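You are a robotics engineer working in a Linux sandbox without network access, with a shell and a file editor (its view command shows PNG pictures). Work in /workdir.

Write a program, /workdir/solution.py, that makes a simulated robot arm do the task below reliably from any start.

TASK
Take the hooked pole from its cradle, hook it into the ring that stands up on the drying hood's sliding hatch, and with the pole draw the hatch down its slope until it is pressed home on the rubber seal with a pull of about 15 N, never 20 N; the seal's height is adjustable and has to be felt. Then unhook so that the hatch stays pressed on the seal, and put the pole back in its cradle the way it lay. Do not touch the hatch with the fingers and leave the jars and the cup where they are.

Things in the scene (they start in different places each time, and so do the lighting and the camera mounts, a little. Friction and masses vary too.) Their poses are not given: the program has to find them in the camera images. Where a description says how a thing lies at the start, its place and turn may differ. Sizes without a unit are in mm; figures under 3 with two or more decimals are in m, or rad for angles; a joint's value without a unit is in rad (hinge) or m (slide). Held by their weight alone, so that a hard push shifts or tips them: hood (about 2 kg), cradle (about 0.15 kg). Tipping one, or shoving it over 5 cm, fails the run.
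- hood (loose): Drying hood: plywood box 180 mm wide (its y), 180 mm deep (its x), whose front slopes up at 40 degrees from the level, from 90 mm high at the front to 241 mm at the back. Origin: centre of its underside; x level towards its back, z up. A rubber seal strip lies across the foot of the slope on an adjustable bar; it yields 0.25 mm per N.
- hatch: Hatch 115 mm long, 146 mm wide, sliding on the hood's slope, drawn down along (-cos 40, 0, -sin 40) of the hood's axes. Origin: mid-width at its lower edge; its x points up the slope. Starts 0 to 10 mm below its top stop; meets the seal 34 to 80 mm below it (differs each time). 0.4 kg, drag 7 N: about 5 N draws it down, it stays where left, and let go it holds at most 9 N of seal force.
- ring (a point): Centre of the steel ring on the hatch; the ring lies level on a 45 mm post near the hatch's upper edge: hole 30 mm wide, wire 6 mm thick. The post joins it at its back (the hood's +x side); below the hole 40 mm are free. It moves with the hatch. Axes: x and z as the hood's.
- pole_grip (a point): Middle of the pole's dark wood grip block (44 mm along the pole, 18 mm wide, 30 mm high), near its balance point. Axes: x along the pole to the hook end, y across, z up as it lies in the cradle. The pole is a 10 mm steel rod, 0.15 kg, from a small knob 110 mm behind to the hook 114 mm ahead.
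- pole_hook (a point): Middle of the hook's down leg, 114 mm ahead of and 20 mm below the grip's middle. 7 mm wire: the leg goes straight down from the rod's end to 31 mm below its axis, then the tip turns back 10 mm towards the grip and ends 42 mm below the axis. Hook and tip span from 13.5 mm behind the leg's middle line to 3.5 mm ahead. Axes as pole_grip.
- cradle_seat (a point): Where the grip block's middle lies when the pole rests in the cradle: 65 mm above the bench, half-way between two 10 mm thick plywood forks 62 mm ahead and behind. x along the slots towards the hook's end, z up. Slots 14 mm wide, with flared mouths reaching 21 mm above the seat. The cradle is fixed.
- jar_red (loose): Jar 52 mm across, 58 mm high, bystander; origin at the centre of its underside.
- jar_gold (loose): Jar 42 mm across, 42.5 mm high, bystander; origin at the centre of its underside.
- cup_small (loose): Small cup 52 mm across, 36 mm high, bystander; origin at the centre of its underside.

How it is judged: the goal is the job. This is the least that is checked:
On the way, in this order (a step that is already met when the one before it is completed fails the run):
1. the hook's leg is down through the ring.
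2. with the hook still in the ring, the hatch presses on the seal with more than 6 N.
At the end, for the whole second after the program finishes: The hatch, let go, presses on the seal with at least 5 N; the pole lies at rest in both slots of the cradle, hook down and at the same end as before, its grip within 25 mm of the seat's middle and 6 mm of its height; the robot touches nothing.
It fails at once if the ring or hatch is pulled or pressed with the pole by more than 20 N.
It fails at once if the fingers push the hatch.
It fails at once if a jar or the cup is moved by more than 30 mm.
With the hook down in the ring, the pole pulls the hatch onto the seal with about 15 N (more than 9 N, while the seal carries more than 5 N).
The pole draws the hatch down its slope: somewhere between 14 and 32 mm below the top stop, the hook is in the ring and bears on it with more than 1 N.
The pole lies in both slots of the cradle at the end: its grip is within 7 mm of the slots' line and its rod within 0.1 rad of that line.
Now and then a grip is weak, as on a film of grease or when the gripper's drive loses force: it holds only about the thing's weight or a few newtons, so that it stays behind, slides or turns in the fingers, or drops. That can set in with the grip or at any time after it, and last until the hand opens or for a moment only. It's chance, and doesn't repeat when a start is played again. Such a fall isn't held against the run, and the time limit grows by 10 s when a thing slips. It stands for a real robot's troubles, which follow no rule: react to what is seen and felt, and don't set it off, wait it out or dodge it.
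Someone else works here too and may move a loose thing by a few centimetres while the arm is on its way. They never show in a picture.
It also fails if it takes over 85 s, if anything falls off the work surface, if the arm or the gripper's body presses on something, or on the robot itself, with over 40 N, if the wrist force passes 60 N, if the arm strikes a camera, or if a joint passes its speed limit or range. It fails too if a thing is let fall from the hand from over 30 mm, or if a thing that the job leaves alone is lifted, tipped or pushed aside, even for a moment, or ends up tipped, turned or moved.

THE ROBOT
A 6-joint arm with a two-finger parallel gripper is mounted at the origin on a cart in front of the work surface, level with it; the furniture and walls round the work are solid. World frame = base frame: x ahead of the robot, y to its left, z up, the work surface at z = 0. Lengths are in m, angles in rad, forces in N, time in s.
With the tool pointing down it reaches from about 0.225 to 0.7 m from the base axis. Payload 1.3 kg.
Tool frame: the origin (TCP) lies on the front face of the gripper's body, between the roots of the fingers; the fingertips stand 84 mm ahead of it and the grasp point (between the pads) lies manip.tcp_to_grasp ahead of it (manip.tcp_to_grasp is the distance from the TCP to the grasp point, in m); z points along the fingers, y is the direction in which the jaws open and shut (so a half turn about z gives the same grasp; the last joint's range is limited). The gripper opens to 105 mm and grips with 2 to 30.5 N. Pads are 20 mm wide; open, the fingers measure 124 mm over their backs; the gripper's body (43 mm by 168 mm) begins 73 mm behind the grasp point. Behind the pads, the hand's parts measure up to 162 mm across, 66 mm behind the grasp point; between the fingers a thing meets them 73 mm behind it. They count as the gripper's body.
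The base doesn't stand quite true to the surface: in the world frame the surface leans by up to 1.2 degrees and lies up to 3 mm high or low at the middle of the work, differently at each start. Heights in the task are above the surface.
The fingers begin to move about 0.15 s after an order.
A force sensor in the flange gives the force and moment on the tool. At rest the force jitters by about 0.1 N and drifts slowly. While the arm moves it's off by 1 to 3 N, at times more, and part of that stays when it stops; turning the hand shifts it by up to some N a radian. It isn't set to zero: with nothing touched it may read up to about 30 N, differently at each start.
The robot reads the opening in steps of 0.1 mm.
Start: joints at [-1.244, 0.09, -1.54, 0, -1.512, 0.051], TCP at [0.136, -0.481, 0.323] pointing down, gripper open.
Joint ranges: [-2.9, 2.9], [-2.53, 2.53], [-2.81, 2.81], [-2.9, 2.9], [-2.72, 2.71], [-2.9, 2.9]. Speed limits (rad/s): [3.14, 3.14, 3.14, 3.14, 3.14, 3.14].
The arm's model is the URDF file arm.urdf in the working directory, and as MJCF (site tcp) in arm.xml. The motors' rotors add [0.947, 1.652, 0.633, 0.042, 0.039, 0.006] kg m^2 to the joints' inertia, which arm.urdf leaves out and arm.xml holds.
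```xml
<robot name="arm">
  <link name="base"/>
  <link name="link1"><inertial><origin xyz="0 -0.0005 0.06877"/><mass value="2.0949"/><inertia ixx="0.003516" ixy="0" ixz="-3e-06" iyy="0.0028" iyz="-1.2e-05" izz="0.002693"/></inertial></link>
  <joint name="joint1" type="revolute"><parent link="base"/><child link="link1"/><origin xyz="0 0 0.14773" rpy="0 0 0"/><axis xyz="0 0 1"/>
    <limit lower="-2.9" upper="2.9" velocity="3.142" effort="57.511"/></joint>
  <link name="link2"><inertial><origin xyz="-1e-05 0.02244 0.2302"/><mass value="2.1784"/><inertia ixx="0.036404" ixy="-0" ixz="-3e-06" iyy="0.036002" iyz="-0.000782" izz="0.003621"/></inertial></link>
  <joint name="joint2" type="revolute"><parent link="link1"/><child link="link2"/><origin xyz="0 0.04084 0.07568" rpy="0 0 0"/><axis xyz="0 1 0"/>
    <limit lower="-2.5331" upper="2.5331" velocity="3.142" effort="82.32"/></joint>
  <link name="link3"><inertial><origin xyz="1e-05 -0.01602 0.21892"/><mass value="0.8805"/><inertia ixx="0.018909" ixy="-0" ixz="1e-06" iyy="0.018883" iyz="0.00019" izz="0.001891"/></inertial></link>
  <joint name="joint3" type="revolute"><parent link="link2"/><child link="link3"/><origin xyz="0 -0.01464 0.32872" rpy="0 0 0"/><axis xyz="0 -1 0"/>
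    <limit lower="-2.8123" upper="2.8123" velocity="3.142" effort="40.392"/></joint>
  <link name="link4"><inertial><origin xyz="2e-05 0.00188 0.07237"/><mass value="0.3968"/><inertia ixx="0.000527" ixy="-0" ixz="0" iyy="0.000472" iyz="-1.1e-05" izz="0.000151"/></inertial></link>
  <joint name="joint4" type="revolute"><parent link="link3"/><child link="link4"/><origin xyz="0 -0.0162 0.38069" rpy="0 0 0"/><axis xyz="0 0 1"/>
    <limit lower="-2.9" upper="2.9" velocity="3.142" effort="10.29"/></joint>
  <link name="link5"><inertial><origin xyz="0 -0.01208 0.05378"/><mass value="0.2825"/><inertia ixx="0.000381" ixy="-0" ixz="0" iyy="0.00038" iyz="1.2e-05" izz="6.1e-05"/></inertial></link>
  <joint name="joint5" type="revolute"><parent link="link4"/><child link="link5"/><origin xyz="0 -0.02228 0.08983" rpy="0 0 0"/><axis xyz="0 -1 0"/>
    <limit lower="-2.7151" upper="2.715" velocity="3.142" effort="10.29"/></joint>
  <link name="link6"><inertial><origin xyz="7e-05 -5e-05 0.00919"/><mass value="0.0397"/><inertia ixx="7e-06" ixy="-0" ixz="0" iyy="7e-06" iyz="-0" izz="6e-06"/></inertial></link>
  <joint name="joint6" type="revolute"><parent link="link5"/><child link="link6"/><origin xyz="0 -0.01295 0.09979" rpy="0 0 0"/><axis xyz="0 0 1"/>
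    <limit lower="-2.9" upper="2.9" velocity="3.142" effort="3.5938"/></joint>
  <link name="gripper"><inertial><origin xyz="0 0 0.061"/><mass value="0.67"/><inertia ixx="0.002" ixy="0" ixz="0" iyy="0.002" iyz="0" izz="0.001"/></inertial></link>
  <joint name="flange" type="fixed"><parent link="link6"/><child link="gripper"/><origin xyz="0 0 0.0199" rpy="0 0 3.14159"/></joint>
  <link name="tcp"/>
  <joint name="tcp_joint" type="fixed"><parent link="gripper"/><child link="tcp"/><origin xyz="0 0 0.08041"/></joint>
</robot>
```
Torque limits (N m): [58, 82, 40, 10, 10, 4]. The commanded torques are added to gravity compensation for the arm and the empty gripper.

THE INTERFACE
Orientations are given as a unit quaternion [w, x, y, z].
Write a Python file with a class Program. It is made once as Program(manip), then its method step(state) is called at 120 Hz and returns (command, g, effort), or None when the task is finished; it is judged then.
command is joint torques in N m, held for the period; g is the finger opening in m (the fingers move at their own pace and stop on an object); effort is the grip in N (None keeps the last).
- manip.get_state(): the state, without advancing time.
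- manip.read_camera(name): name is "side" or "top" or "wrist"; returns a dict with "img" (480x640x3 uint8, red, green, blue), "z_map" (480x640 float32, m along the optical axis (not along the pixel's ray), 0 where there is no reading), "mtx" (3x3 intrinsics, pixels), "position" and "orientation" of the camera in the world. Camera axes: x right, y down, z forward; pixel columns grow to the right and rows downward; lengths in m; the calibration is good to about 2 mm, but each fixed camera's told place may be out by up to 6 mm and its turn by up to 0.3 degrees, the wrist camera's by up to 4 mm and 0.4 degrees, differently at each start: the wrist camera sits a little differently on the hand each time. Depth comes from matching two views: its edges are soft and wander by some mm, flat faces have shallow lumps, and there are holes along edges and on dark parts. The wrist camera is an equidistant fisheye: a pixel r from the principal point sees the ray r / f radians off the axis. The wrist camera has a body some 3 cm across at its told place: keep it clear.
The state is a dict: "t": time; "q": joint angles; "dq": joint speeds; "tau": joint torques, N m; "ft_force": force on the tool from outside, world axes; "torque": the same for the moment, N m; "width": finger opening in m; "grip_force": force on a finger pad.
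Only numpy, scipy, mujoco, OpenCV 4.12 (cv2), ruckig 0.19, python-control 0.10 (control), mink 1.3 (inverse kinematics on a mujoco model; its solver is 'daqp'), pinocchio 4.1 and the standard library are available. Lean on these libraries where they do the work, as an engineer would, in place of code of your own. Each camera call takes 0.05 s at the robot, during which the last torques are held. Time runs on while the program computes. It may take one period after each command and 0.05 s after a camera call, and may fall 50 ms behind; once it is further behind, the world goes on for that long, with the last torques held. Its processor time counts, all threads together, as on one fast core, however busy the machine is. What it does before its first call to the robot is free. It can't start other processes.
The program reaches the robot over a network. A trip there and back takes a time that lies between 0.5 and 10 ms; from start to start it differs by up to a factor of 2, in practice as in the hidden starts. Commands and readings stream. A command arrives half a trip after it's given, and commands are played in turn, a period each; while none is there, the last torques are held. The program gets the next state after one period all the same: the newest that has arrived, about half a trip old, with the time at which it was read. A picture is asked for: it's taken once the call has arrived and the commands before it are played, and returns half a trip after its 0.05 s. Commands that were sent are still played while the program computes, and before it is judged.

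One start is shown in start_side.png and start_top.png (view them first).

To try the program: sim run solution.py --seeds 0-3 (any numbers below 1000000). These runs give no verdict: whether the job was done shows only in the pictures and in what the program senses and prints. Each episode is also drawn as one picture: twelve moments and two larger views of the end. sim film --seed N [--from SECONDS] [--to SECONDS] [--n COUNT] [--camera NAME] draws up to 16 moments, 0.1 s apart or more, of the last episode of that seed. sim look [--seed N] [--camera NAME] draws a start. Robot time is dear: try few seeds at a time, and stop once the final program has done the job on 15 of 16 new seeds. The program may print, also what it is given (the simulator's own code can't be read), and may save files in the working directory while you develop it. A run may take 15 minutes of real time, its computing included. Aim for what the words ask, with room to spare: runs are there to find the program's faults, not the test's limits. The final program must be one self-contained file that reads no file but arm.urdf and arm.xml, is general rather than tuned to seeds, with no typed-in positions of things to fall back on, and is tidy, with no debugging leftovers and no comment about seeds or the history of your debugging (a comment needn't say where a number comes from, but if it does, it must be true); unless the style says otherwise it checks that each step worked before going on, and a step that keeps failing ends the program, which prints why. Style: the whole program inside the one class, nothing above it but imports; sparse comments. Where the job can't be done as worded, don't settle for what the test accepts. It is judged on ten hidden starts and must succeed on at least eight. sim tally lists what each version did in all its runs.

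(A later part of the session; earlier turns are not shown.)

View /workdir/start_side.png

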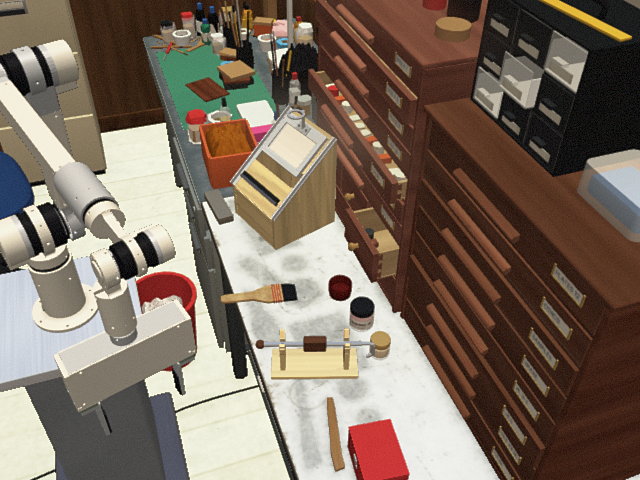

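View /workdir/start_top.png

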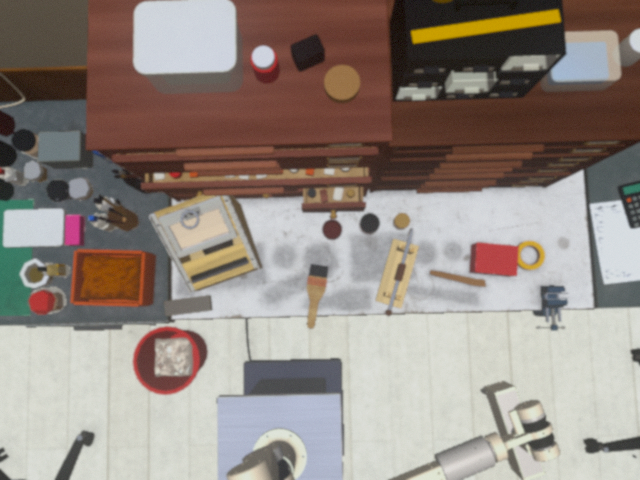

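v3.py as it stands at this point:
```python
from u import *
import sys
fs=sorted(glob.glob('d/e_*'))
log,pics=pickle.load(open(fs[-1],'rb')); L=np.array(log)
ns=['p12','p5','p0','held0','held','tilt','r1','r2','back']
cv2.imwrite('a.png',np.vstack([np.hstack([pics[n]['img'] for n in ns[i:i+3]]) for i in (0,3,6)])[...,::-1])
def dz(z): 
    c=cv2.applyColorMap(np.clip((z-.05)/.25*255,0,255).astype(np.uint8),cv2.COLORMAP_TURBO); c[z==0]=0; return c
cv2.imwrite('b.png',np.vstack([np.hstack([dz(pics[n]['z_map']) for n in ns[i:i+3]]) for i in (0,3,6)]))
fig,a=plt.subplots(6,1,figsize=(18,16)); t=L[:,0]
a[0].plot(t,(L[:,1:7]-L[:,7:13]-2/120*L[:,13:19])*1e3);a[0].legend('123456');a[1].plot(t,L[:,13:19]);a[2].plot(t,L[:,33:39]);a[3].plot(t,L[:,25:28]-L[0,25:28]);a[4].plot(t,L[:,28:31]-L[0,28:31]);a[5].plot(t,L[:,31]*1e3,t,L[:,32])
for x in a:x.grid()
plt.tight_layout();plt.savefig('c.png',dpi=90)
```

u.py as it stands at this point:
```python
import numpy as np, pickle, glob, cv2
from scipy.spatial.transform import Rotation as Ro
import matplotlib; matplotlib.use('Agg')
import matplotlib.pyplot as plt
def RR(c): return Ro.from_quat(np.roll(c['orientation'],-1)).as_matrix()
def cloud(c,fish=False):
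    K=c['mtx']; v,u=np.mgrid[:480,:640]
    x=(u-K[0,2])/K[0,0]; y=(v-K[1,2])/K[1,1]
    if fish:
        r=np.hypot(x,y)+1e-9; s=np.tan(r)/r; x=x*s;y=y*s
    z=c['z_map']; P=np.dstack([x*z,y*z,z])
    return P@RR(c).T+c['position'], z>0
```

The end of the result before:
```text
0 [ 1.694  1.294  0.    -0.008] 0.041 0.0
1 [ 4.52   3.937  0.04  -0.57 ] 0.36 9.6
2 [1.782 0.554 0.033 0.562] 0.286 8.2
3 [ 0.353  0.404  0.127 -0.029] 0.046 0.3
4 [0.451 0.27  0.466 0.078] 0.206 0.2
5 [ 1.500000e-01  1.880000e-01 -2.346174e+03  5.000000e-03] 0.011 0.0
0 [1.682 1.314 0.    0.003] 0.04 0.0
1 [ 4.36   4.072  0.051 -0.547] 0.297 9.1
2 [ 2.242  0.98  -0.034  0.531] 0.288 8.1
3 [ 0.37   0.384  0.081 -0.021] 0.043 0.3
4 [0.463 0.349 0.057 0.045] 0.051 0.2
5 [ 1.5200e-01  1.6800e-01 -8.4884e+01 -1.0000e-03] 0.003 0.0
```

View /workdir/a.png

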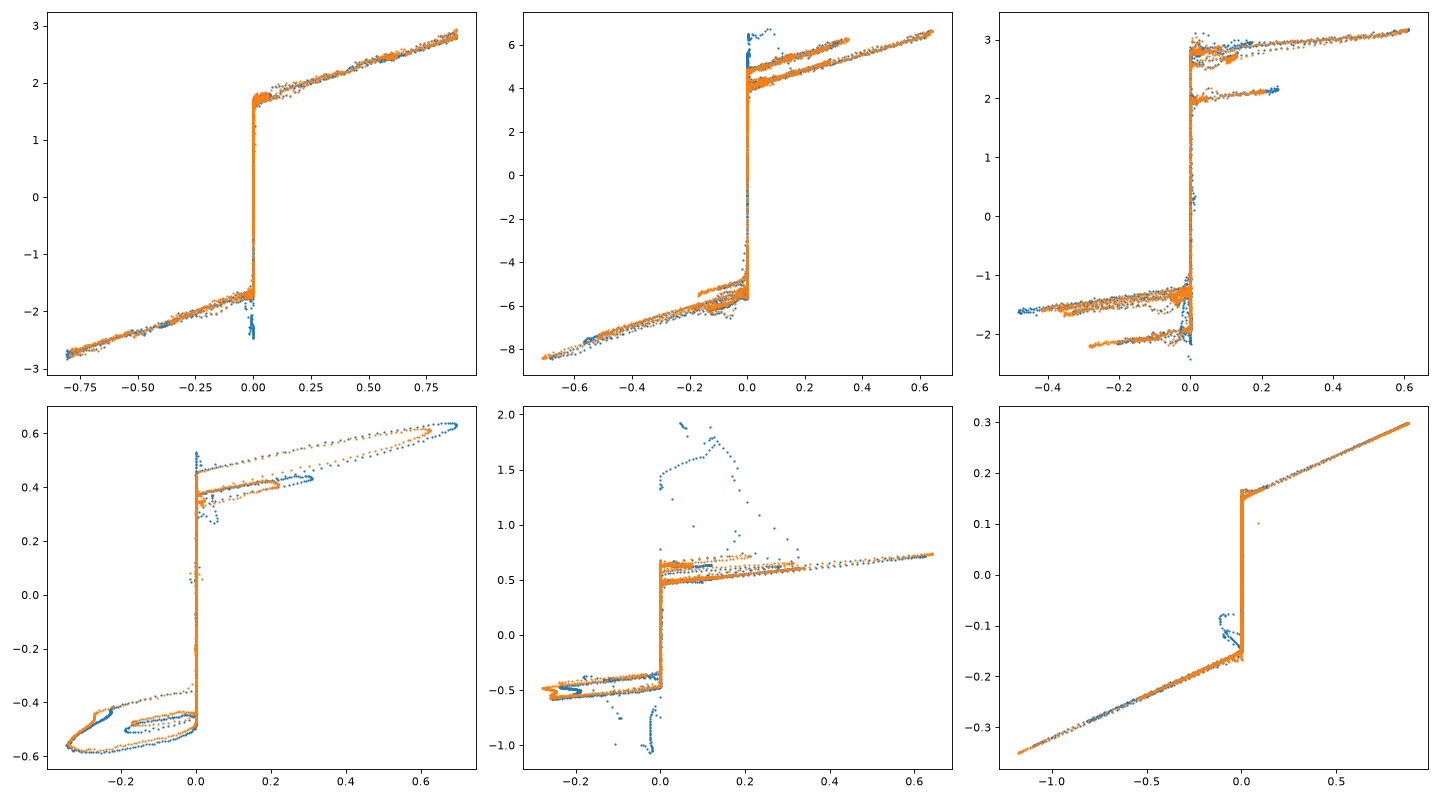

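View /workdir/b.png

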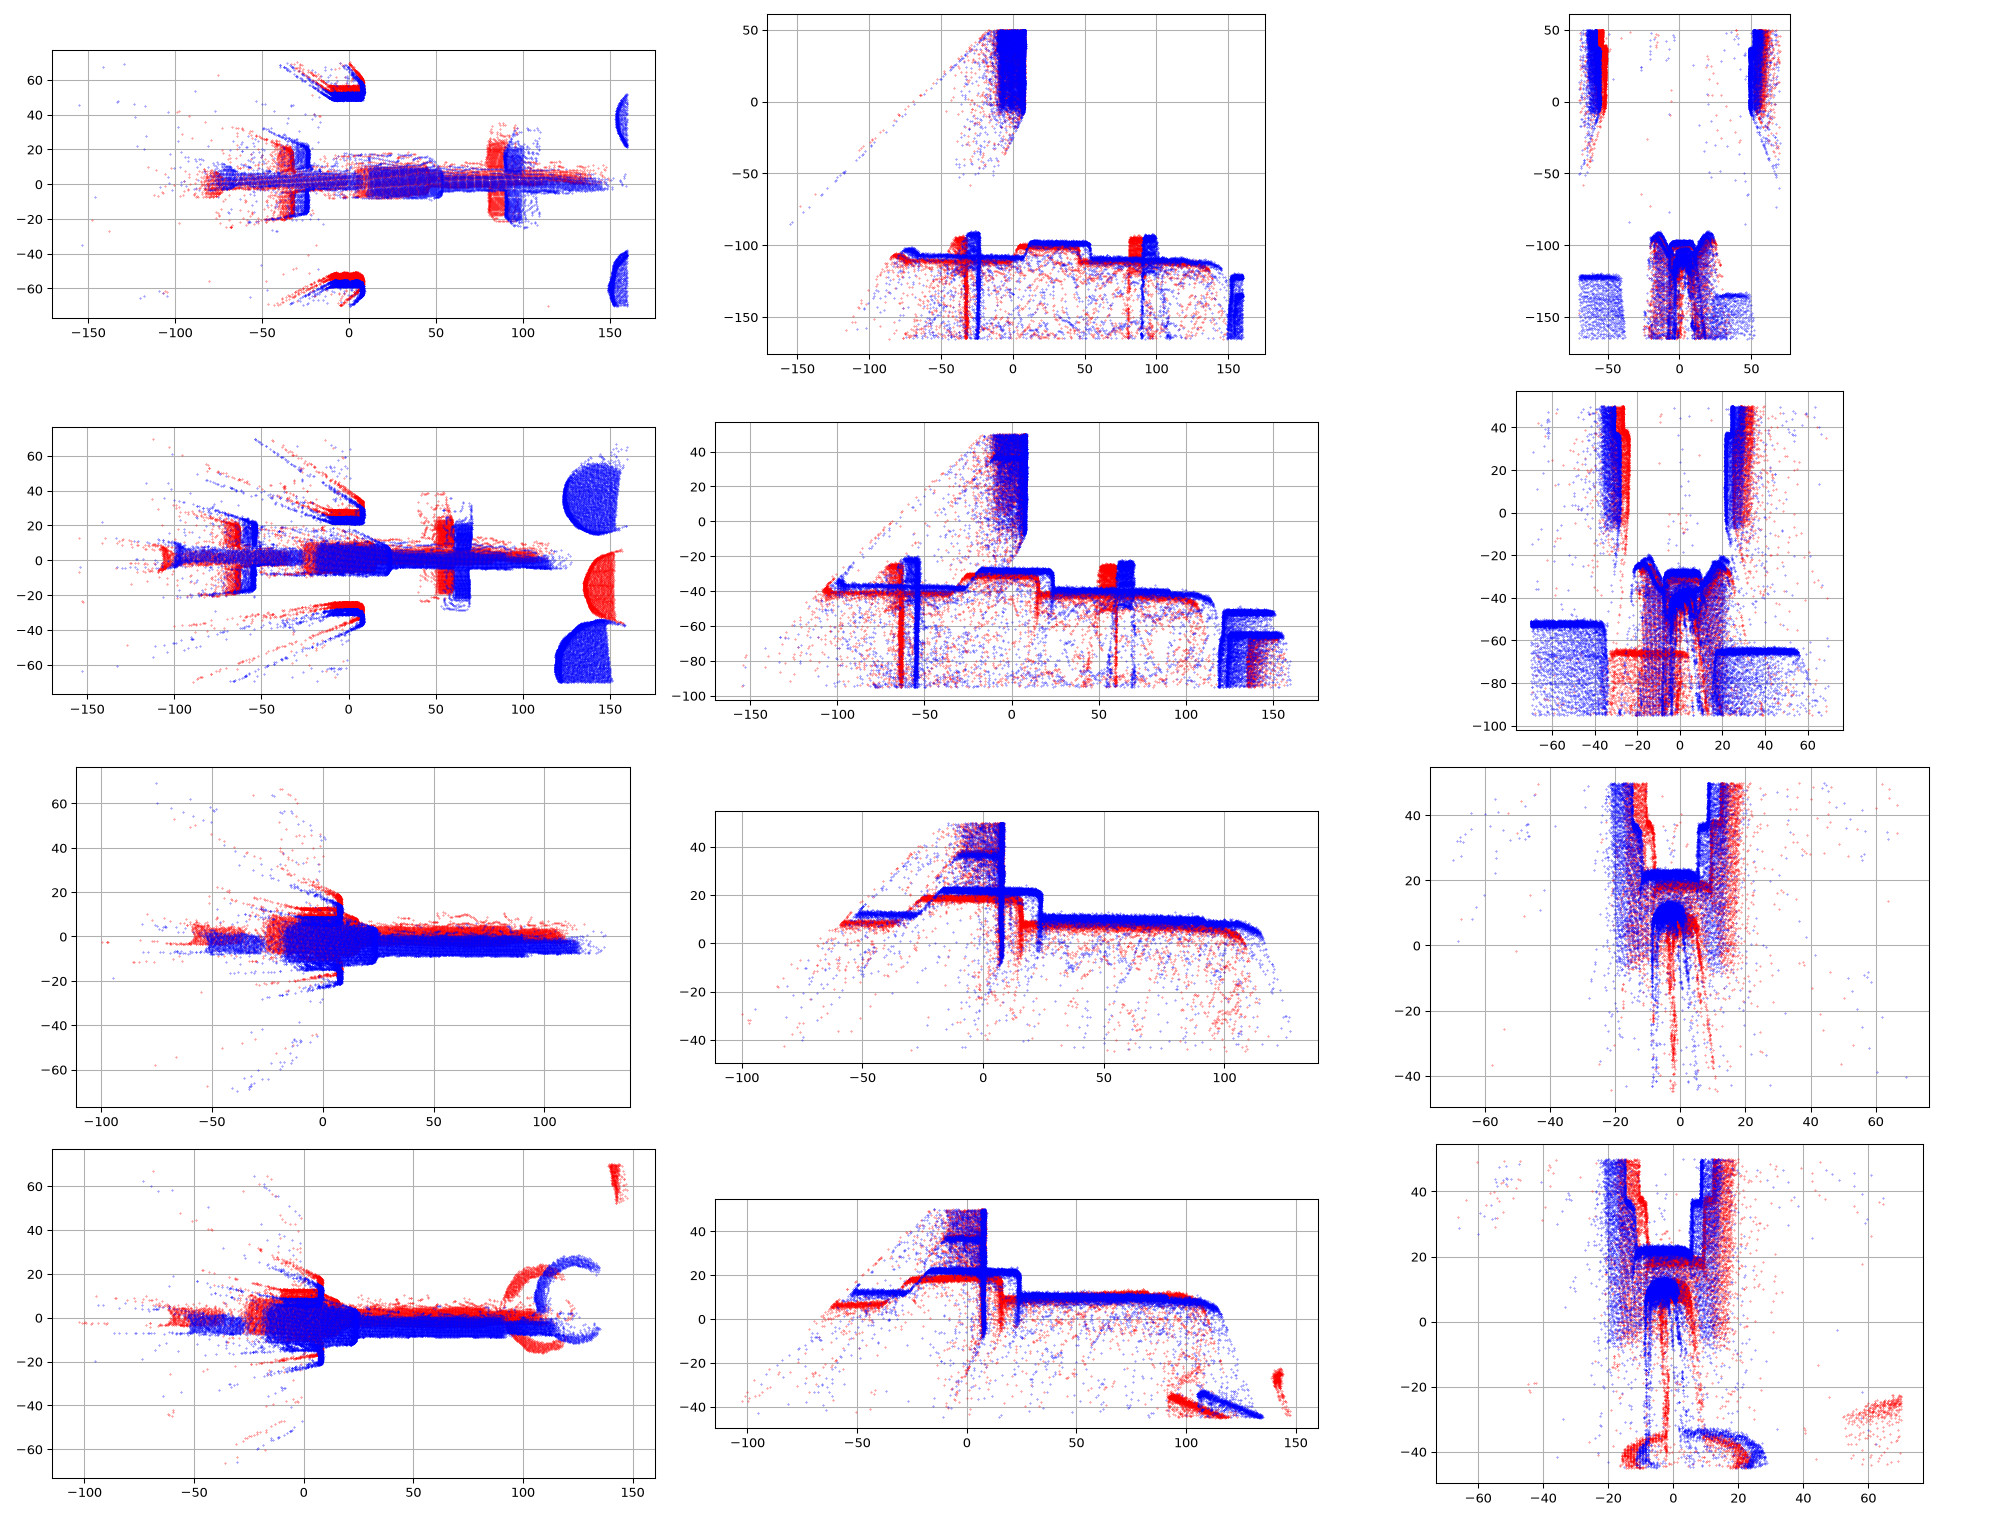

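```bash
cd /workdir; sed -i 's/fs\[-1\]/fs[int(sys.argv[1])]/' v3.py; python3 v3.py 0
```

View /workdir/c.png

View /workdir/a.png

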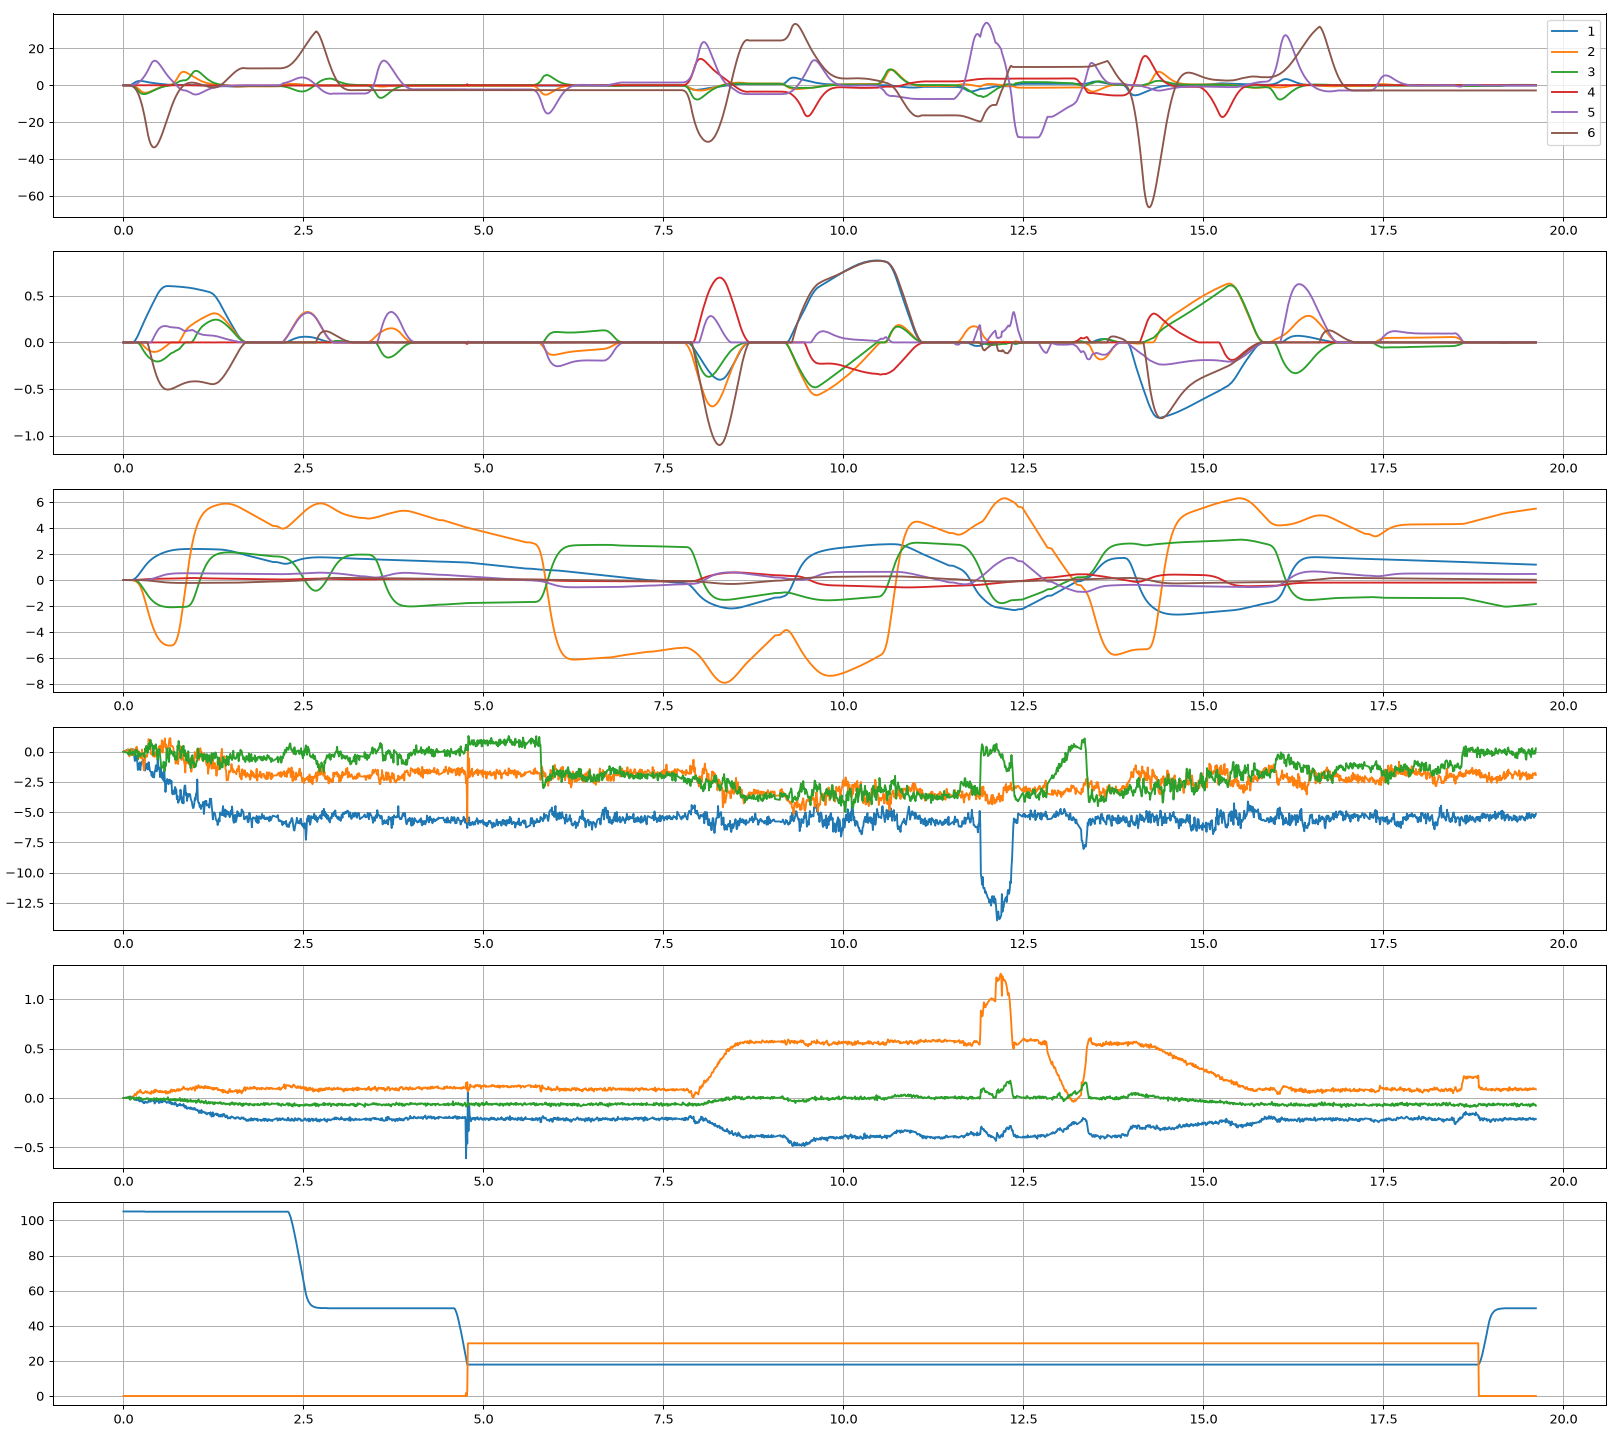

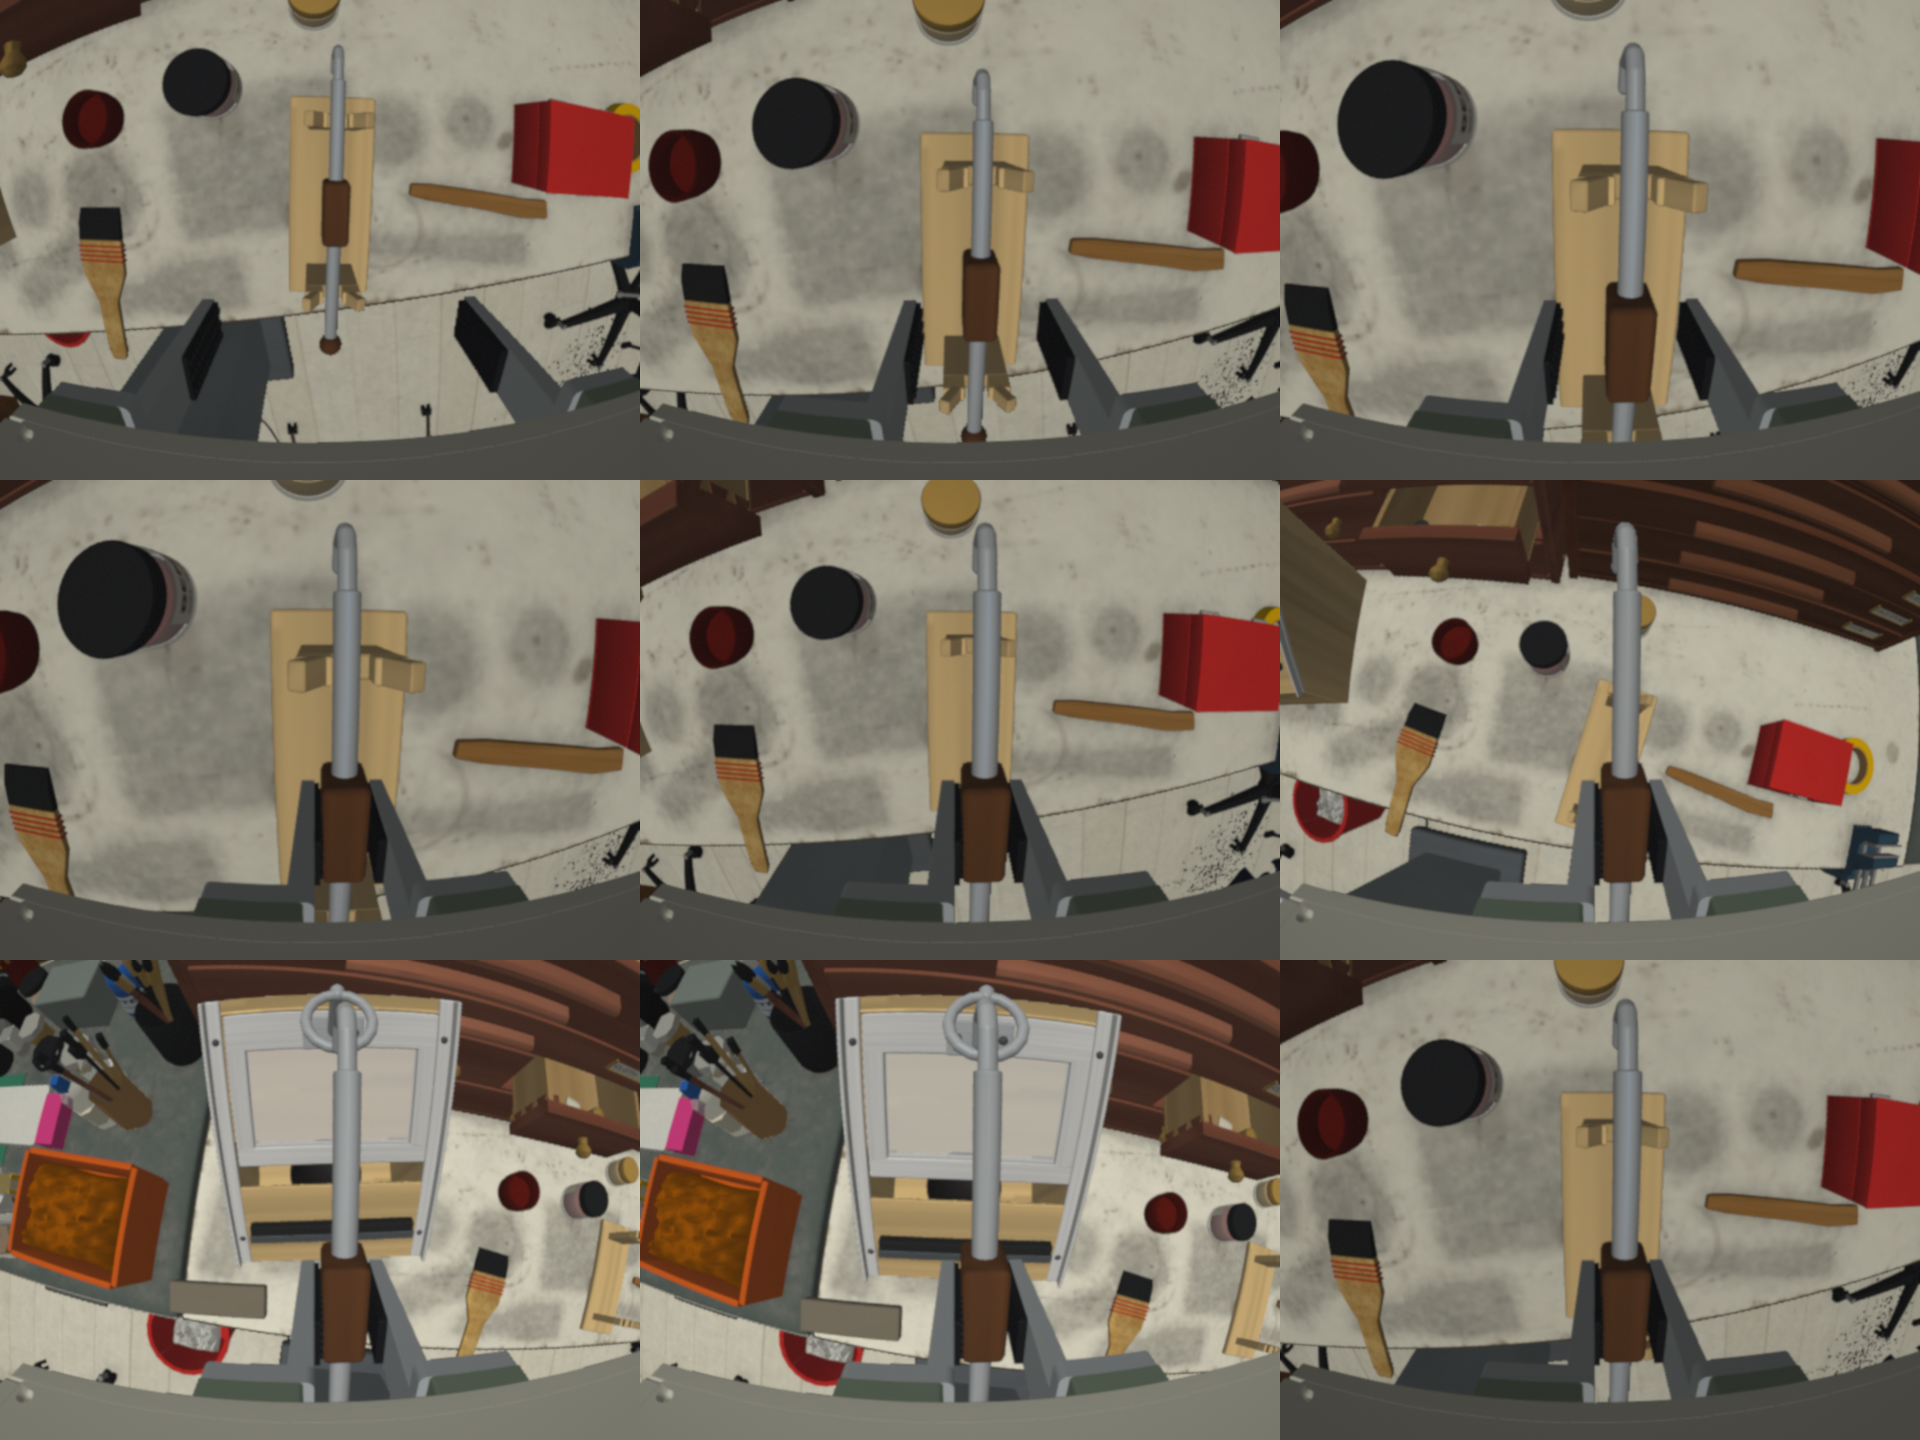

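```bash
cd /workdir; cat > v5.py <<'E'
from u import *
import mujoco
m=mujoco.MjModel.from_xml_path('arm.xml');d=mujoco.MjData(m)
for f in sorted(glob.glob('d/e_*')):
    log,pics=pickle.load(open(f,'rb')); L=np.array(log)
    print([np.median(abs(np.diff(L[5:,44])-np.diff(L[5-k:len(L)-k,24]))).round(5) for k in range(5)],[np.std((L[5:,44]-L[5-k:len(L)-k,24])).round(5) for k in range(5)], np.unique(np.diff(L[:,0]).round(4),return_counts=True))
fig,a=plt.subplots(3,3,figsize=(21,18))
def clean(c):
    z=c['z_map'];k=np.ones((3,3),np.uint8)
    return (cv2.dilate(z,k)-cv2.erode(np.where(z>0,z,9).astype(np.float32),k)<.004)&(z>0)
for f in sorted(glob.glob('d/g_*')):
    o=pickle.load(open(f,'rb'));d.qpos[:]=o['st']['q'];mujoco.mj_forward(m,d);R=d.site_xmat[0].reshape(3,3);p=d.site_xpos[0]+.0728*R[:,2]
    P,ok=cloud(o['wrist'],True);T=(P[clean(o['wrist'])]-p)@R*1e3
    T=T[(abs(T[:,0])<30)&(abs(T[:,1])<90)&(T[:,2]>-75)&(T[:,2]<30)]
    k=T[:,1]>0
    a[0,0].plot(T[k,0],-T[k,2],'.',ms=.6);a[0,1].plot(T[:,1],-T[:,2],'.',ms=.6);k=(T[:,2]>-30)&(T[:,1]>0);a[0,2].plot(T[k,0],T[k,1],'.',ms=.6)
    F=T[(T[:,2]>-30)&(T[:,2]<0)];x=np.percentile(F[:,0],85);I=F[(F[:,0]<x-4)&(F[:,0]>x-14)]
    l,r=np.median(I[I[:,1]<0,1]),np.median(I[I[:,1]>0,1]);S=T[(T[:,2]<-45)&(abs(T[:,1])<80)]
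    print(x.round(1),((l+r)/2).round(1),(r-l).round(1),np.percentile(T[:,2],99.7).round(1))
log,pics=pickle.load(open(sorted(glob.glob('d/e_*'))[1],'rb'))
for i,n in ((1,'p5'),(2,'r2')):
    P,ok=cloud(pics[n],True);p,R=pics[n]['fk'];k=clean(pics[n]);T=(P[k]-p)@R*1e3
    if i==1:
        T=T[(abs(T[:,1])<12)&(T[:,2]<70)&(T[:,2]>15)]
        for j,(x0,x1) in enumerate(((-130,-70),(-35,35),(70,130))):
            k=(T[:,0]>x0)&(T[:,0]<x1);a[1,j].scatter(T[k,0],-T[k,2],c=T[k,1],s=3)
    else:
        W=P[k];W=W[(abs(W[:,1]-.06)<.03)&(W[:,0]>.42)&(W[:,0]<.66)&(W[:,2]>.05)];a[2,0].plot(W[:,0],W[:,2],'.',ms=.6)
        W=P[k];W=W[(abs(W[:,2]-.26)<.03)&(W[:,0]>.52)&(W[:,0]<.66)&(abs(W[:,1]-.06)<.06)];a[2,1].scatter(W[:,0],W[:,1],c=W[:,2],s=3)
a[2,2].imshow(pics['side2']['img'][60:260,180:400])
for x in a.flat:x.set_aspect(1);x.grid()
plt.tight_layout();plt.savefig('b.png',dpi=95)
E
python3 v5.py
```

View /workdir/b.png

```text
[np.float64(0.00534), np.float64(0.00537), np.float64(0.00541), np.float64(0.00545), np.float64(0.00544)] [np.float64(0.03934), np.float64(0.03936), np.float64(0.03952), np.float64(0.03982), np.float64(0.04025)] (array([0.0083, 0.0084, 0.0583, 0.0584, 0.0667]), array([1508,  754,    8,    4,    1]))
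[np.float64(0.00536), np.float64(0.00538), np.float64(0.00548), np.float64(0.00548), np.float64(0.00543)] [np.float64(0.03549), np.float64(0.03553), np.float64(0.03563), np.float64(0.03584), np.float64(0.03613)] (array([0.0083, 0.0084, 0.0583, 0.0584, 0.0667]), array([1469,  736,    9,    3,    1]))
6.1 -0.2 105.2 5.5
9.5 -0.6 105.1 3.1
7.6 -3.5 105.0 4.3
7.4 0.4 104.6 3.0
11.6 0.3 105.3 6.6
9.9 -0.9 104.7 7.6
9.0 0.5 105.3 2.3
8.9 -1.8 105.2 4.4
```

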